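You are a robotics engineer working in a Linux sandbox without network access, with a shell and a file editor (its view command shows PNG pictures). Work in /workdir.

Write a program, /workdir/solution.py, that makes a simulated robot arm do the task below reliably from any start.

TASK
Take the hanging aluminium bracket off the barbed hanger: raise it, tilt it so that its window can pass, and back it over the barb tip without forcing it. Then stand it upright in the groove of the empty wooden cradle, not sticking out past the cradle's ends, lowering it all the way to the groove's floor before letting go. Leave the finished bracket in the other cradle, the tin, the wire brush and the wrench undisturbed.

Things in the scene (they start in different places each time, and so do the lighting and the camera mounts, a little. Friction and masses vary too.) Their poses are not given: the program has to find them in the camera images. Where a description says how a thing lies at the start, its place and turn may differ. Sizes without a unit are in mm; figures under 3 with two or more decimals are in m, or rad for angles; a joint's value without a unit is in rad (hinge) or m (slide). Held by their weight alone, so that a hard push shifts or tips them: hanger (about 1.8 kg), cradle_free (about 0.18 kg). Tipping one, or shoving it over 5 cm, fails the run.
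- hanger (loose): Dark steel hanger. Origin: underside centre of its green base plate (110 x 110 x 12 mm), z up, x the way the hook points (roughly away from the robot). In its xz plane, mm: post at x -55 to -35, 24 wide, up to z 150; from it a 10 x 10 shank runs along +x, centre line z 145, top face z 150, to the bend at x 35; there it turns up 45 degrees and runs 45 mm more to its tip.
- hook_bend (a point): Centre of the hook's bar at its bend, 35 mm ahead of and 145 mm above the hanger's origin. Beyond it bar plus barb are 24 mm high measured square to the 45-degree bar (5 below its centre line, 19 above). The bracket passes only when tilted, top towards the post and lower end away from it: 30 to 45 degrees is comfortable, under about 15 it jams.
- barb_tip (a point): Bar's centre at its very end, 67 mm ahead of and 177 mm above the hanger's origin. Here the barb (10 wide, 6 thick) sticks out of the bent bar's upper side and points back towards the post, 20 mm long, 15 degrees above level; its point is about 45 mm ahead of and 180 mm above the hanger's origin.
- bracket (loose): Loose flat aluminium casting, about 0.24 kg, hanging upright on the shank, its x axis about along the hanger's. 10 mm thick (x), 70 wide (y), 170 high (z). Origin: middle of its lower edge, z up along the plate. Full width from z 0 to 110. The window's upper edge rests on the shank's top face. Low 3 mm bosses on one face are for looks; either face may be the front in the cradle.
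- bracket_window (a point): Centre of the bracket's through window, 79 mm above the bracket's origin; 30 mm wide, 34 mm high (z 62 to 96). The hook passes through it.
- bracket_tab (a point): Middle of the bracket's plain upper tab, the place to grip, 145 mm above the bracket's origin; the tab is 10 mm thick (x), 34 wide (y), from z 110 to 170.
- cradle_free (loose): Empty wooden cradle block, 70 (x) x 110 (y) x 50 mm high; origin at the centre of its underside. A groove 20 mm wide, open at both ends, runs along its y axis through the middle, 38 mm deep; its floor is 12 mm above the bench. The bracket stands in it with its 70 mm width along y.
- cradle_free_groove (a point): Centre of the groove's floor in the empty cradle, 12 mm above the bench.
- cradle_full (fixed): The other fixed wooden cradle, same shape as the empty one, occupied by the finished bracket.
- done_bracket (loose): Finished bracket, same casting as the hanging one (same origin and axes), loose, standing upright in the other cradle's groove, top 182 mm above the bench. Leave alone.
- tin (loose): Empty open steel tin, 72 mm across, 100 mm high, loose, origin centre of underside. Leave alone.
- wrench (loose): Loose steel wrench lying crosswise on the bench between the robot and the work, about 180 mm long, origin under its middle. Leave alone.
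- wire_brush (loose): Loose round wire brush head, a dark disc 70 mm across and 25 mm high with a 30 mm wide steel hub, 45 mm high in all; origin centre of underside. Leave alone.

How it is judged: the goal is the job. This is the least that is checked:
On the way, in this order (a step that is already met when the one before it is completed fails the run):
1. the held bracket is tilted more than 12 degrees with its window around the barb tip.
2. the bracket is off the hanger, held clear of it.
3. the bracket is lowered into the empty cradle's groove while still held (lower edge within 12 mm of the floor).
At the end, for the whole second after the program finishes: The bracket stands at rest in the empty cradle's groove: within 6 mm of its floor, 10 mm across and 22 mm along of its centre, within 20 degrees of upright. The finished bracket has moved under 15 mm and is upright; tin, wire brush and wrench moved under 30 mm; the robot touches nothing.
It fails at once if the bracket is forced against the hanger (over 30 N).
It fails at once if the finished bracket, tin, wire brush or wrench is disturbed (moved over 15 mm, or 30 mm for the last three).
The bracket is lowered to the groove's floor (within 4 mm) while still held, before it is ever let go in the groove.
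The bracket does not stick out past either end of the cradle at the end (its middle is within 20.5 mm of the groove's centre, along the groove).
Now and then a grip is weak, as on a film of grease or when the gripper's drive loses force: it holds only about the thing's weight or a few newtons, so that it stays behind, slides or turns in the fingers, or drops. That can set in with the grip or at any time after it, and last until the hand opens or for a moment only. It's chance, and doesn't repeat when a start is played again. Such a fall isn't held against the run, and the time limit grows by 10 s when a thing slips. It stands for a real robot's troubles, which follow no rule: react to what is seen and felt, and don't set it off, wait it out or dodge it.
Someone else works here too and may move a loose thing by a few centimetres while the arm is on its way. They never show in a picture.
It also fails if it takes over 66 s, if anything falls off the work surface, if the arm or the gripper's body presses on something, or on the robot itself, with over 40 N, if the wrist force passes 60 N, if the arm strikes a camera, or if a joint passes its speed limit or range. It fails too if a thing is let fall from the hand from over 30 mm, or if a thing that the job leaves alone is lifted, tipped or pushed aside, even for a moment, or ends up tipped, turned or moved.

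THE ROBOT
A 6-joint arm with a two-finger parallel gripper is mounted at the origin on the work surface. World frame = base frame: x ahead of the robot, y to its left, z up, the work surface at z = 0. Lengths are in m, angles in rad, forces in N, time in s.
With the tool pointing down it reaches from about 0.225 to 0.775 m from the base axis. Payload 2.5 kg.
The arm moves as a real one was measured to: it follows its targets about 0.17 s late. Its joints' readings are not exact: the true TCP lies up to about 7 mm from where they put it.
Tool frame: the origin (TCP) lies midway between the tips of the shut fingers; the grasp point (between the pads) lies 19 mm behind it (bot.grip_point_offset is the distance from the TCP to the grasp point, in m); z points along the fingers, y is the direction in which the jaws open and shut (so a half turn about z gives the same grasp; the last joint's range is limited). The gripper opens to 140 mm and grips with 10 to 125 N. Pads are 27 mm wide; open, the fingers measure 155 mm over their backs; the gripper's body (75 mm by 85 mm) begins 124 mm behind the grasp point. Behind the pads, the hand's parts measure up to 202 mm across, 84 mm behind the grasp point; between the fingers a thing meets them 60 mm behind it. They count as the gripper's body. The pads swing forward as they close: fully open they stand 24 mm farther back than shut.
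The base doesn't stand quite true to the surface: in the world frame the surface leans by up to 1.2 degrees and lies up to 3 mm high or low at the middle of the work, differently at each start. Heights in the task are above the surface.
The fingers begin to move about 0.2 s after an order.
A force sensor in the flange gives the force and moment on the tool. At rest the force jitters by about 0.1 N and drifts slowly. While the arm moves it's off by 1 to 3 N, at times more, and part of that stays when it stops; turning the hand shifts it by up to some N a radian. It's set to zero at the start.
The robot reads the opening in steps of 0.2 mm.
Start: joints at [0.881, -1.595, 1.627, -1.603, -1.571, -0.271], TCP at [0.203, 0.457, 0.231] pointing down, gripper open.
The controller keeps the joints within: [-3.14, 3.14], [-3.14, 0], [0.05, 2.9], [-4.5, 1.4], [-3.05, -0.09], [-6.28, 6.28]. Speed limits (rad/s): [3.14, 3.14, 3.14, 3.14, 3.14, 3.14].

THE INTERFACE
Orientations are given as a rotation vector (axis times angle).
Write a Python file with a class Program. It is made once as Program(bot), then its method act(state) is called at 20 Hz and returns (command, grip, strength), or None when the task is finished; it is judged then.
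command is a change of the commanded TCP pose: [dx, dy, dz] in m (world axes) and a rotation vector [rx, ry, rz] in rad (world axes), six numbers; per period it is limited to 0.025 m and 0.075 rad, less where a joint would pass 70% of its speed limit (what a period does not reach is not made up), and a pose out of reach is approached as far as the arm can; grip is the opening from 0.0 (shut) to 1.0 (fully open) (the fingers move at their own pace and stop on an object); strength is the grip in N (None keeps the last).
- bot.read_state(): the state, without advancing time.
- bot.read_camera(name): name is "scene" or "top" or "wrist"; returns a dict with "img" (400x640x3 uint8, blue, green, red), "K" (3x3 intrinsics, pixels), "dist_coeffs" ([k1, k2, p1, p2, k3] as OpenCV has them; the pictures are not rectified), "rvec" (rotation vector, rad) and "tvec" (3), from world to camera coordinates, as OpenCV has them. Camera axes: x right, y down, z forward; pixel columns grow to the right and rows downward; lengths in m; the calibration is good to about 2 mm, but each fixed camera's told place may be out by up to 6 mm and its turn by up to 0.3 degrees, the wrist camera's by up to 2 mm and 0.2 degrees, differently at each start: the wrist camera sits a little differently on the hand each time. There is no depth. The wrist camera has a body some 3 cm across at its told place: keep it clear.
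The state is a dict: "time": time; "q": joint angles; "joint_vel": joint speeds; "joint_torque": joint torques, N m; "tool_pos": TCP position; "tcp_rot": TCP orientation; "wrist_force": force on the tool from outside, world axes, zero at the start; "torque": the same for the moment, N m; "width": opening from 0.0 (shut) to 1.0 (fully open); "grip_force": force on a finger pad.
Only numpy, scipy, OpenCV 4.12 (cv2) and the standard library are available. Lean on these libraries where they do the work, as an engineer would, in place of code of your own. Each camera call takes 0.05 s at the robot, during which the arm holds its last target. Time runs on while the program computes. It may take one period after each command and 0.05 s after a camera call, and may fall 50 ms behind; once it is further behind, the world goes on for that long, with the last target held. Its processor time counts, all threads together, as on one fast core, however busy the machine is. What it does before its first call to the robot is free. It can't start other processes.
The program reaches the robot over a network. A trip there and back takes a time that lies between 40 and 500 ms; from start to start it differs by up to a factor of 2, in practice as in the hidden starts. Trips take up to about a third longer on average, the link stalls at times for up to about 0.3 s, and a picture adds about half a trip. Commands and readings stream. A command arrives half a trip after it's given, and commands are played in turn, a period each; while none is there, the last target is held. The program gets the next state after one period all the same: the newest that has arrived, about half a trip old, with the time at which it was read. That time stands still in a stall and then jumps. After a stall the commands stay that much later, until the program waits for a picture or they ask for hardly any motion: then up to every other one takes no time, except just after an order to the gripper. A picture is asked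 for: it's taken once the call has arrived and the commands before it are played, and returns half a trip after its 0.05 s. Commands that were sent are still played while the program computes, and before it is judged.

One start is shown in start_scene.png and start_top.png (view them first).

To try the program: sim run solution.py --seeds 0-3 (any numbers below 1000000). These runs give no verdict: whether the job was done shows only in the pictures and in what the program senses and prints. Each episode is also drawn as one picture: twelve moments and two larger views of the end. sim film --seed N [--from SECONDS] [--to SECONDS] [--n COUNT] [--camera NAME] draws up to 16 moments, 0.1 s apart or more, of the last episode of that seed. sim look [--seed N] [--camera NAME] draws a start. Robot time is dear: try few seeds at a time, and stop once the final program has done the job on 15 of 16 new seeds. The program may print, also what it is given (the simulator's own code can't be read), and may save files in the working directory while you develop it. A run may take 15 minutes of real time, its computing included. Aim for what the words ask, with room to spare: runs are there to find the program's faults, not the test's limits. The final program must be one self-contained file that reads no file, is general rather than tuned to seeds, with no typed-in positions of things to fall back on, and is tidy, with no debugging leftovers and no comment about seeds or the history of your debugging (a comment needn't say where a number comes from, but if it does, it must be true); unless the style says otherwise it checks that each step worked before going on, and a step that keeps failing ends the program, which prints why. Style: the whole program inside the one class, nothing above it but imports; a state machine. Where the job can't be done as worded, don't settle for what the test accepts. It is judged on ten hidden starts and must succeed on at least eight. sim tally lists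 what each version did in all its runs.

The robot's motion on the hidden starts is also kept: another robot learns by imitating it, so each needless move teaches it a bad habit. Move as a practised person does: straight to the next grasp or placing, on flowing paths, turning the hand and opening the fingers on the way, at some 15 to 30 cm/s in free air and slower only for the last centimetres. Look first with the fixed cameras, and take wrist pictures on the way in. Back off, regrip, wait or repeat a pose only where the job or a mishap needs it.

View /workdir/start_scene.png

View /workdir/start_top.png

```bash
cd /workdir; ls -la; sim --help; sim run --help; sim look --help; sim film --help; nproc; python3 -c "import cv2,scipy,numpy;print(cv2.__version__,scipy.__version__,numpy.__version__)"; pip list 2>/dev/null
```

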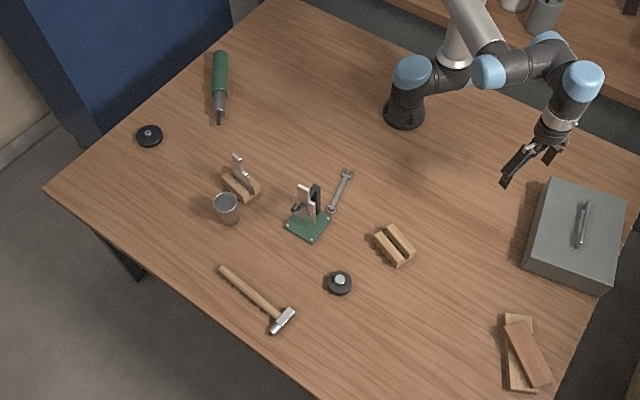

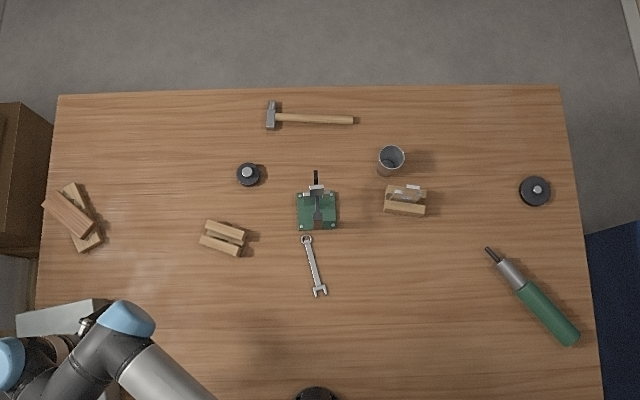

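```text
total 720
drwxr-xr-x  3 agent agent   4096 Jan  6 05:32 .
drwxr-xr-x 23 root  root    4096 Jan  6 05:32 ..
drwxr-xr-x  2 agent agent   4096 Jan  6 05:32 pics
-rw-r--r--  1 agent agent 377465 Jan  1  1970 start_scene.png
-rw-r--r--  1 agent agent 341249 Jan  1  1970 start_top.png
usage: sim [-h] {run,look,film,tally} ...

positional arguments:
  {run,look,film,tally}

options:
  -h, --help            show this help message and exit
usage: sim run [-h] [--seeds SEEDS] [--film] program

positional arguments:
  program

options:
  -h, --help     show this help message and exit
  --seeds SEEDS
  --film
usage: sim look [-h] [--seed SEED] [--camera CAMERA]

options:
  -h, --help       show this help message and exit
  --seed SEED
  --camera CAMERA
usage: sim film [-h] [--seed SEED] [--from START] [--to STOP] [--n N]
                [--camera CAMERA]

options:
  -h, --help       show this help message and exit
  --seed SEED
  --from START
  --to STOP
  --n N
  --camera CAMERA
4
4.12.0 1.16.1 2.3.5
```

```bash
cd /workdir; for s in 0 1 2 3; do sim look --seed $s; done; sim look --seed 0 --camera wrist; ls -la pics; which sim; sim tally
```

```text
picture: /workdir/pics/look_1.png
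picture: /workdir/pics/look_2.png
picture: /workdir/pics/look_3.png
picture: /workdir/pics/look_4.png
picture: /workdir/pics/look_5.png
total 1828
drwxr-xr-x 2 agent agent   4096 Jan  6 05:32 .
drwxr-xr-x 3 agent agent   4096 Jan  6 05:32 ..
-rw-r--r-- 1 agent agent 377515 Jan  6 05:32 look_1.png
-rw-r--r-- 1 agent agent 383321 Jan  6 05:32 look_2.png
-rw-r--r-- 1 agent agent 380743 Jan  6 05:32 look_3.png
-rw-r--r-- 1 agent agent 369756 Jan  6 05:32 look_4.png
-rw-r--r-- 1 agent agent 342267 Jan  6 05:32 look_5.png
/bin/sim
no runs yet
```

```bash
cd /workdir; for s in 1 2 3 4 5 6; do sim look --seed $s --camera top; done; python3 -c "
import cv2,numpy as np
I=[cv2.imread(f'pics/look_{i}.png') for i in range(1,12)]
print([i.shape for i in I])
cv2.imwrite('m.png',np.vstack([np.hstack(I[1:4]),np.hstack(I[5:8]),np.hstack(I[8:11])]))"
```

View /workdir/m.png

View /workdir/pics/look_5.png

```text
picture: /workdir/pics/look_6.png
picture: /workdir/pics/look_7.png
picture: /workdir/pics/look_8.png
picture: /workdir/pics/look_9.png
picture: /workdir/pics/look_10.png
picture: /workdir/pics/look_11.png
[(400, 640, 3), (400, 640, 3), (400, 640, 3), (400, 640, 3), (400, 640, 3), (400, 640, 3), (400, 640, 3), (400, 640, 3), (400, 640, 3), (400, 640, 3), (400, 640, 3)]
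```

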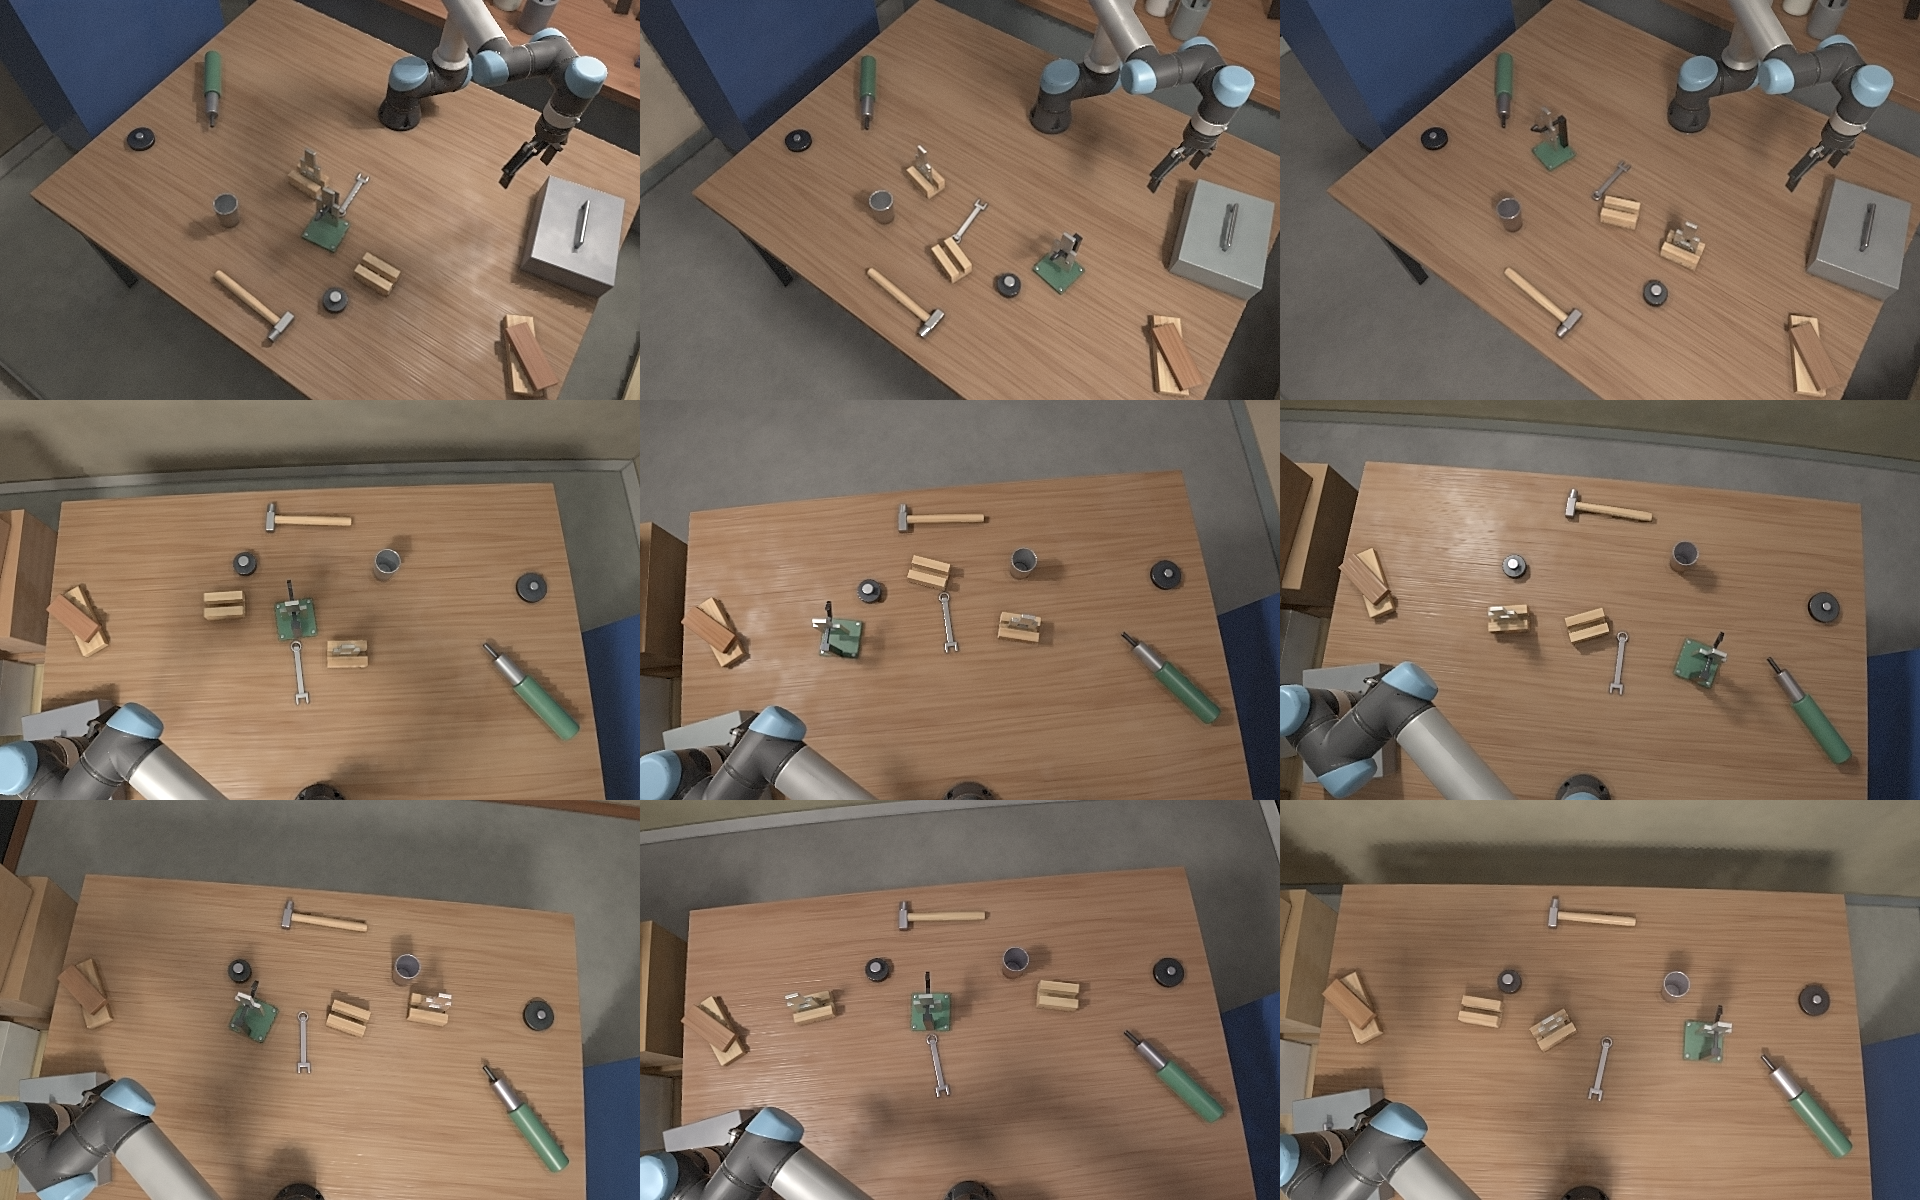

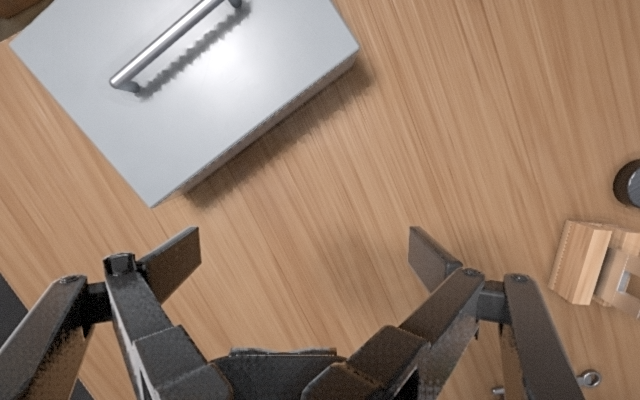

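```bash
cd /workdir; mkdir -p data; cat > probe.py <<'E'
import numpy as np, pickle, time, os
class Program:
    def __init__(s,bot):
        s.bot=bot
    def act(s,st):
        d={'st':st,'off':s.bot.grip_point_offset}
        for n in('top','scene','wrist'):
            d[n]=s.bot.read_camera(n); print(n,s.bot.read_state()['time'])
        k=len(os.listdir('/workdir/data'))
        pickle.dump(d,open(f'/workdir/data/p{time.time():.3f}.pk','wb'))
        return None
E
time sim run probe.py --seeds 0-3; ls data; python3 -c "
import pickle,glob,cv2,numpy as np
np.set_printoptions(precision=4,suppress=True)
for f in sorted(glob.glob('data/*'))[:2]:
  d=pickle.load(open(f,'rb'));print(d['st'],d['off'])
  Rt=cv2.Rodrigues(np.array(d['st']['tcp_rot']))[0];print(Rt)
  for n in('top','scene','wrist'):
    c=d[n];R=cv2.Rodrigues(np.array(c['rvec']))[0];p=-R.T@c['tvec'];print(n,c.keys(),c['K'],c['dist_coeffs'],p,R)
  print(Rt.T@(p-d['st']['tool_pos']),Rt.T@R.T)
"
```

```text
seed 0: ran (1.8 s)
  peaks (forces smoothed over 0.04 s; joint_speed as a share of its limit): {'wrist_N': 0.02, 'joint_speed': 0.0}
  printed:
    top 0.1333
    scene 0.2667
    wrist 0.4667
seed 1: ran (1.71 s)
  peaks (forces smoothed over 0.04 s; joint_speed as a share of its limit): {'wrist_N': 0.02, 'joint_speed': 0.0}
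  printed:
    top 0.1
    scene 0.2417
    wrist 0.3833
seed 2: ran (1.72 s)
  peaks (forces smoothed over 0.04 s; joint_speed as a share of its limit): {'wrist_N': 0.02, 'joint_speed': 0.0}
  printed:
    top 0.1083
    scene 0.25
    wrist 0.3917
seed 3: ran (1.64 s)
  peaks (forces smoothed over 0.04 s; joint_speed as a share of its limit): {'wrist_N': 0.03, 'joint_speed': 0.0}
  printed:
    top 0.0917
    scene 0.2
    wrist 0.325
4 run
p1799213594.275.pk
p1799213594.285.pk
p1799213594.303.pk
p1799213594.340.pk
{'time': 0.0, 'q': array([ 0.8807, -1.5945,  1.6272, -1.6035, -1.5708, -0.2713]), 'joint_vel': array([-0.0008,  0.0009, -0.    ,  0.0013,  0.    , -0.0008]), 'joint_torque': array([  0.5348, -23.5416, -23.6312,  -2.582 ,   0.0341,  -0.0031]), 'tool_pos': array([0.2033, 0.4568, 0.2312]), 'tcp_rot': array([-2.6347, -1.7111,  0.    ]), 'wrist_force': array([0., 0., 0.]), 'torque': array([-0.0065,  0.001 ,  0.005 ]), 'grip_force': 0.0, 'width': 1.0003499999999999} 0.0188
[[ 0.4067  0.9136 -0.    ]
 [ 0.9136 -0.4067  0.    ]
 [ 0.     -0.     -1.    ]]
top dict_keys(['img', 'K', 'dist_coeffs', 'rvec', 'tvec']) [[443.868    0.     315.4876]
 [  0.     443.868  205.3491]
 [  0.       0.       1.    ]] [-0.0773  0.      0.      0.      0.    ] [ 0.2629 -0.0099  1.2681] [[ 0.0898 -0.9959  0.004 ]
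 [-0.9717 -0.0885 -0.2189]
 [ 0.2183  0.0158 -0.9757]]
scene dict_keys(['img', 'K', 'dist_coeffs', 'rvec', 'tvec']) [[507.5044   0.     316.077 ]
 [  0.     507.5044 200.9749]
 [  0.       0.       1.    ]] [0.0312 0.     0.     0.     0.    ] [1.146  0.4415 1.4011] [[-0.5848  0.8111 -0.0121]
 [ 0.7012  0.4979 -0.5103]
 [-0.4078 -0.3069 -0.8599]]
wrist dict_keys(['img', 'K', 'dist_coeffs', 'rvec', 'tvec']) [[309.5989   0.     320.495 ]
 [  0.     309.5989 204.4729]
 [  0.       0.       1.    ]] [-0.004  0.     0.     0.     0.   ] [0.2414 0.5146 0.4562] [[ 0.9136 -0.4066 -0.0003]
 [-0.3978 -0.8941  0.2059]
 [-0.0839 -0.188  -0.9786]]
[ 0.0683  0.0113 -0.225 ] [[ 0.0001 -0.9786 -0.2059]
 [ 1.      0.0001 -0.0002]
 [ 0.0002 -0.2059  0.9786]]
{'time': 0.0, 'q': array([ 0.8807, -1.5945,  1.6272, -1.6035, -1.5708, -0.2713]), 'joint_vel': array([-0.0005, -0.0009,  0.0008,  0.0011,  0.0006, -0.0009]), 'joint_torque': array([  0.0778, -23.3318, -23.6405,  -2.6146,  -0.0101,  -0.0156]), 'tool_pos': array([0.2033, 0.4568, 0.2312]), 'tcp_rot': array([ 2.6347,  1.7111, -0.    ]), 'wrist_force': array([0., 0., 0.]), 'torque': array([-0.0001,  0.0012,  0.0009]), 'grip_force': 0.0, 'width': 1.0003499999999999} 0.0188
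[[ 0.4067  0.9136 -0.    ]
 [ 0.9136 -0.4067 -0.    ]
 [-0.      0.     -1.    ]]
top dict_keys(['img', 'K', 'dist_coeffs', 'rvec', 'tvec']) [[443.868    0.     315.4876]
 [  0.     443.868  205.3491]
 [  0.       0.       1.    ]] [-0.0773  0.      0.      0.      0.    ] [ 0.2696 -0.0043  1.2755] [[-0.0981 -0.9951 -0.0113]
 [-0.968   0.098  -0.2312]
 [ 0.2312 -0.0118 -0.9728]]
scene dict_keys(['img', 'K', 'dist_coeffs', 'rvec', 'tvec']) [[507.5044   0.     316.077 ]
 [  0.     507.5044 200.9749]
 [  0.       0.       1.    ]] [0.0312 0.     0.     0.     0.    ] [1.169  0.4471 1.3942] [[-0.5863  0.8101 -0.0024]
 [ 0.6911  0.4987 -0.5231]
 [-0.4226 -0.3084 -0.8523]]
wrist dict_keys(['img', 'K', 'dist_coeffs', 'rvec', 'tvec']) [[309.5989   0.     320.495 ]
 [  0.     309.5989 204.4729]
 [  0.       0.       1.    ]] [-0.004  0.     0.     0.     0.   ] [0.2414 0.5146 0.4562] [[ 0.9136 -0.4066 -0.0003]
 [-0.3978 -0.8941  0.2059]
 [-0.0839 -0.188  -0.9786]]
[ 0.0683  0.0113 -0.2251] [[ 0.0001 -0.9786 -0.2058]
 [ 1.      0.0001 -0.0002]
 [ 0.0003 -0.2058  0.9786]]

real	0m2.741s
user	0m0.027s
sys	0m0.000s
```

```bash
cd /workdir; rm data/*; sim run probe.py --seeds 0-15 | grep -E "wrist 0" | xargs; cat > ortho.py <<'E'
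import pickle,glob,cv2,numpy as np
def ortho(c,z,res=.002):
    xs=np.arange(.8,.25,-res);ys=np.arange(.5,-.5,-res)
    X,Y=np.meshgrid(xs,ys,indexing='ij');P=np.stack([X,Y,0*X+z],-1).reshape(-1,3)
    uv=cv2.projectPoints(P,np.array(c['rvec']),np.array(c['tvec']),np.array(c['K']),np.array(c['dist_coeffs']))[0].reshape(*X.shape,2).astype('f')
    return cv2.remap(c['img'],uv,None,cv2.INTER_CUBIC)
I=[]
for f in sorted(glob.glob('data/*')):
    d=pickle.load(open(f,'rb'));I.append(np.hstack([ortho(d[n],.05) for n in('top','scene')]))
cv2.imwrite('m.png',np.vstack([np.hstack(I[i:i+2]) for i in range(0,16,2)]))
E
python3 ortho.py
```

View /workdir/m.png

```text
wrist 0.4667 wrist 0.3833 wrist 0.3917 wrist 0.325 wrist 0.4417 wrist 0.45 wrist 0.45 wrist 0.4 wrist 0.3833 wrist 0.3333 wrist 0.4083 wrist 0.4083 wrist 0.3833 wrist 0.4417 wrist 0.4167 wrist 0.3167
```

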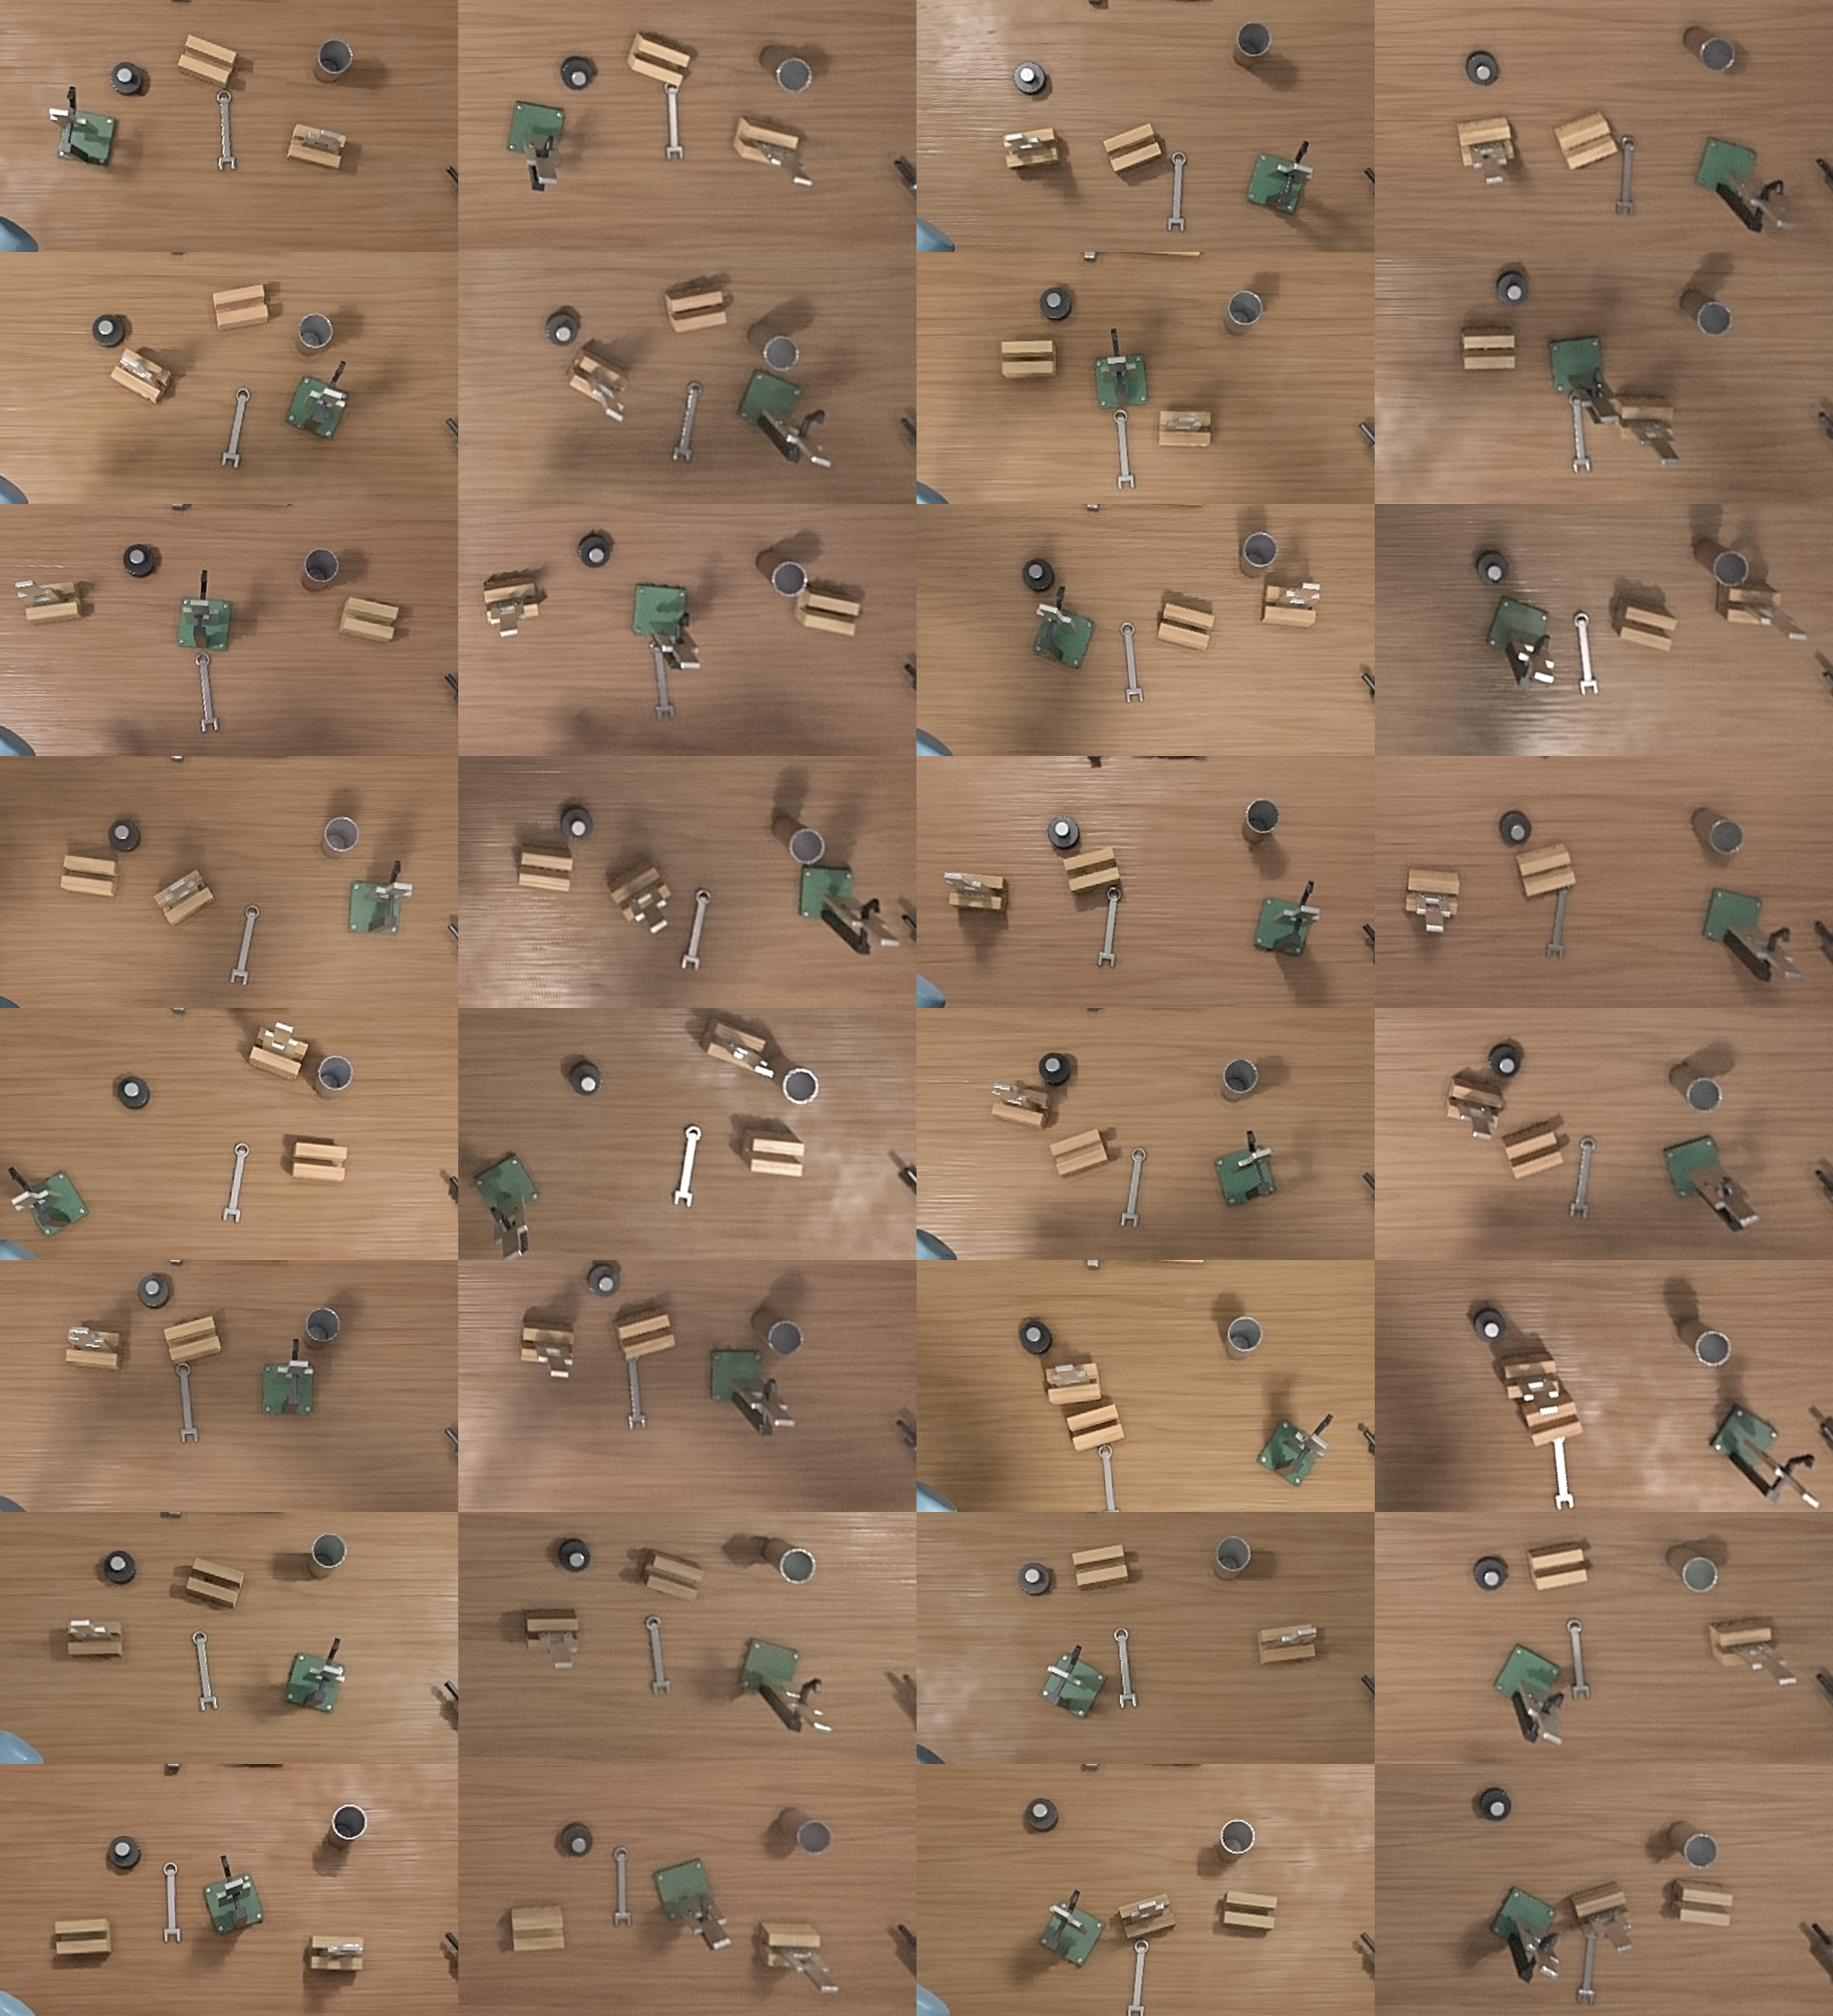

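```bash
cd /workdir; cat > coarse.py <<'E'
import pickle,glob,cv2,numpy as np,time
def plan(c,z,lo,hi,res):
    xs=np.arange(lo[0],hi[0],res);ys=np.arange(lo[1],hi[1],res)
    X,Y=np.meshgrid(xs,ys,indexing='ij');P=np.stack([X,Y,0*X+z],-1)
    R=cv2.Rodrigues(np.array(c['rvec']))[0];p=P@R.T+c['tvec'];n=p[...,:2]/p[...,2:]
    n=n*(1+c['dist_coeffs'][0]*(n**2).sum(-1,keepdims=True));K=np.array(c['K'])
    return cv2.remap(c['img'],(n*K[0,0]+K[:2,2]).astype('f'),None,cv2.INTER_LINEAR).astype('f')+1
def rect(yaw,hx,hy,res,n=28):
    X,Y=np.mgrid[-n:n+1,-n:n+1]*res
    u=X*np.cos(yaw)+Y*np.sin(yaw);v=-X*np.sin(yaw)+Y*np.cos(yaw)
    return (np.clip((hx-abs(u))/res+.5,0,1)*np.clip((hy-abs(v))/res+.5,0,1)).astype('f')
I=[];res=.003;lo=(.2,-.56);hi=(.85,.56)
yaws=np.radians(np.arange(-90,90,6))
for f in sorted(glob.glob('data/p*')):
    d=pickle.load(open(f,'rb'));t=time.time();S=[]
    for n in('top','scene'):
        o=plan(d[n],.05,lo,hi,res);g=np.log(o[...,1]+o[...,2]);s=[]
        for y in yaws:
            top=rect(y,.035,.055,res);gr=rect(y,.01,.055,res);st=top-gr
            side=rect(y,.043,.055,res)-top;end=rect(y,.035,.063,res)-top
            T=st/st.sum()-.4*gr/gr.sum()-.35*side/side.sum()-.25*end/end.sum()
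            m=cv2.filter2D(g,-1,T)
            w=st/st.sum();sd=np.sqrt(np.maximum(cv2.filter2D(g*g,-1,w)-cv2.filter2D(g,-1,w)**2,0))
            s.append(m/(sd+.08))
        S.append(np.array(s))
    A=S[0]+.5*S[1];b=A.max(0);o=plan(d['top'],.05,lo,hi,res).astype('u1');out=[]
    for k in range(4):
        i,j=np.unravel_index(b.argmax(),b.shape);a=A[:,i,j].argmax();out.append('%.2f(%.2f %.2f)'%(b[i,j],S[0][a,i,j],S[1][a,i,j]));cv2.circle(b,(j,i),22,-9,-1)
        cv2.putText(o,str(k),(j-4,i+4),0,.5,(0,0,255),2)
    print(out,time.time()-t);I.append(o)
cv2.imwrite('m.png',np.vstack([np.hstack(I[i:i+4]) for i in range(0,16,4)]))
E
python3 coarse.py
```

View /workdir/m.png

```text
['2.53(0.01 5.03)', '2.29(2.35 -0.13)', '1.75(1.43 0.63)', '1.51(-0.03 3.08)'] 0.6178150177001953
['2.91(2.62 0.58)', '2.70(-0.02 5.45)', '1.66(0.19 2.94)', '1.58(1.84 -0.52)'] 0.6019909381866455
['2.74(0.05 5.37)', '2.31(2.44 -0.26)', '1.77(0.33 2.88)', '1.74(1.33 0.83)'] 0.5890159606933594
['2.77(2.73 0.08)', '2.00(-0.02 4.02)', '1.43(1.51 -0.16)', '1.36(-0.03 2.78)'] 0.5949656963348389
['2.48(2.45 0.05)', '2.19(0.01 4.37)', '1.68(1.66 0.04)', '1.53(-0.01 3.10)'] 0.6168630123138428
['3.14(2.50 1.27)', '2.17(0.02 4.30)', '1.85(1.45 0.81)', '1.28(0.01 2.54)'] 0.6181256771087646
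['3.29(2.87 0.83)', '2.30(0.03 4.54)', '1.66(1.74 -0.16)', '1.48(1.41 0.14)'] 0.6218883991241455
['2.91(-0.03 5.89)', '2.74(2.36 0.76)', '2.01(0.00 4.00)', '1.82(1.83 -0.01)'] 0.6203975677490234
['3.69(3.34 0.70)', '2.30(0.00 4.60)', '1.83(1.70 0.26)', '1.59(1.70 -0.21)'] 0.6303813457489014
['2.51(2.20 0.62)', '2.17(-0.01 4.36)', '1.40(-0.10 3.01)', '1.40(1.28 0.24)'] 0.6244978904724121
['2.43(2.12 0.62)', '1.57(1.19 0.74)', '1.56(0.03 3.07)', '1.16(-0.02 2.37)'] 0.6372504234313965
['3.98(3.55 0.86)', '2.41(0.02 4.76)', '1.55(1.41 0.29)', '1.50(0.05 2.90)'] 0.6236779689788818
['3.65(3.01 1.28)', '1.86(0.00 3.71)', '1.82(1.70 0.25)', '1.54(1.33 0.43)'] 0.6243901252746582
['2.95(2.86 0.17)', '2.04(0.01 4.05)', '1.72(1.47 0.51)', '1.47(-0.00 2.94)'] 0.632664680480957
['3.20(2.90 0.61)', '2.10(-0.02 4.25)', '1.46(1.23 0.46)', '1.42(1.61 -0.38)'] 0.6160883903503418
['3.25(2.84 0.82)', '2.61(-0.01 5.23)', '1.37(1.04 0.67)', '1.31(0.07 2.48)'] 0.6178853511810303
```

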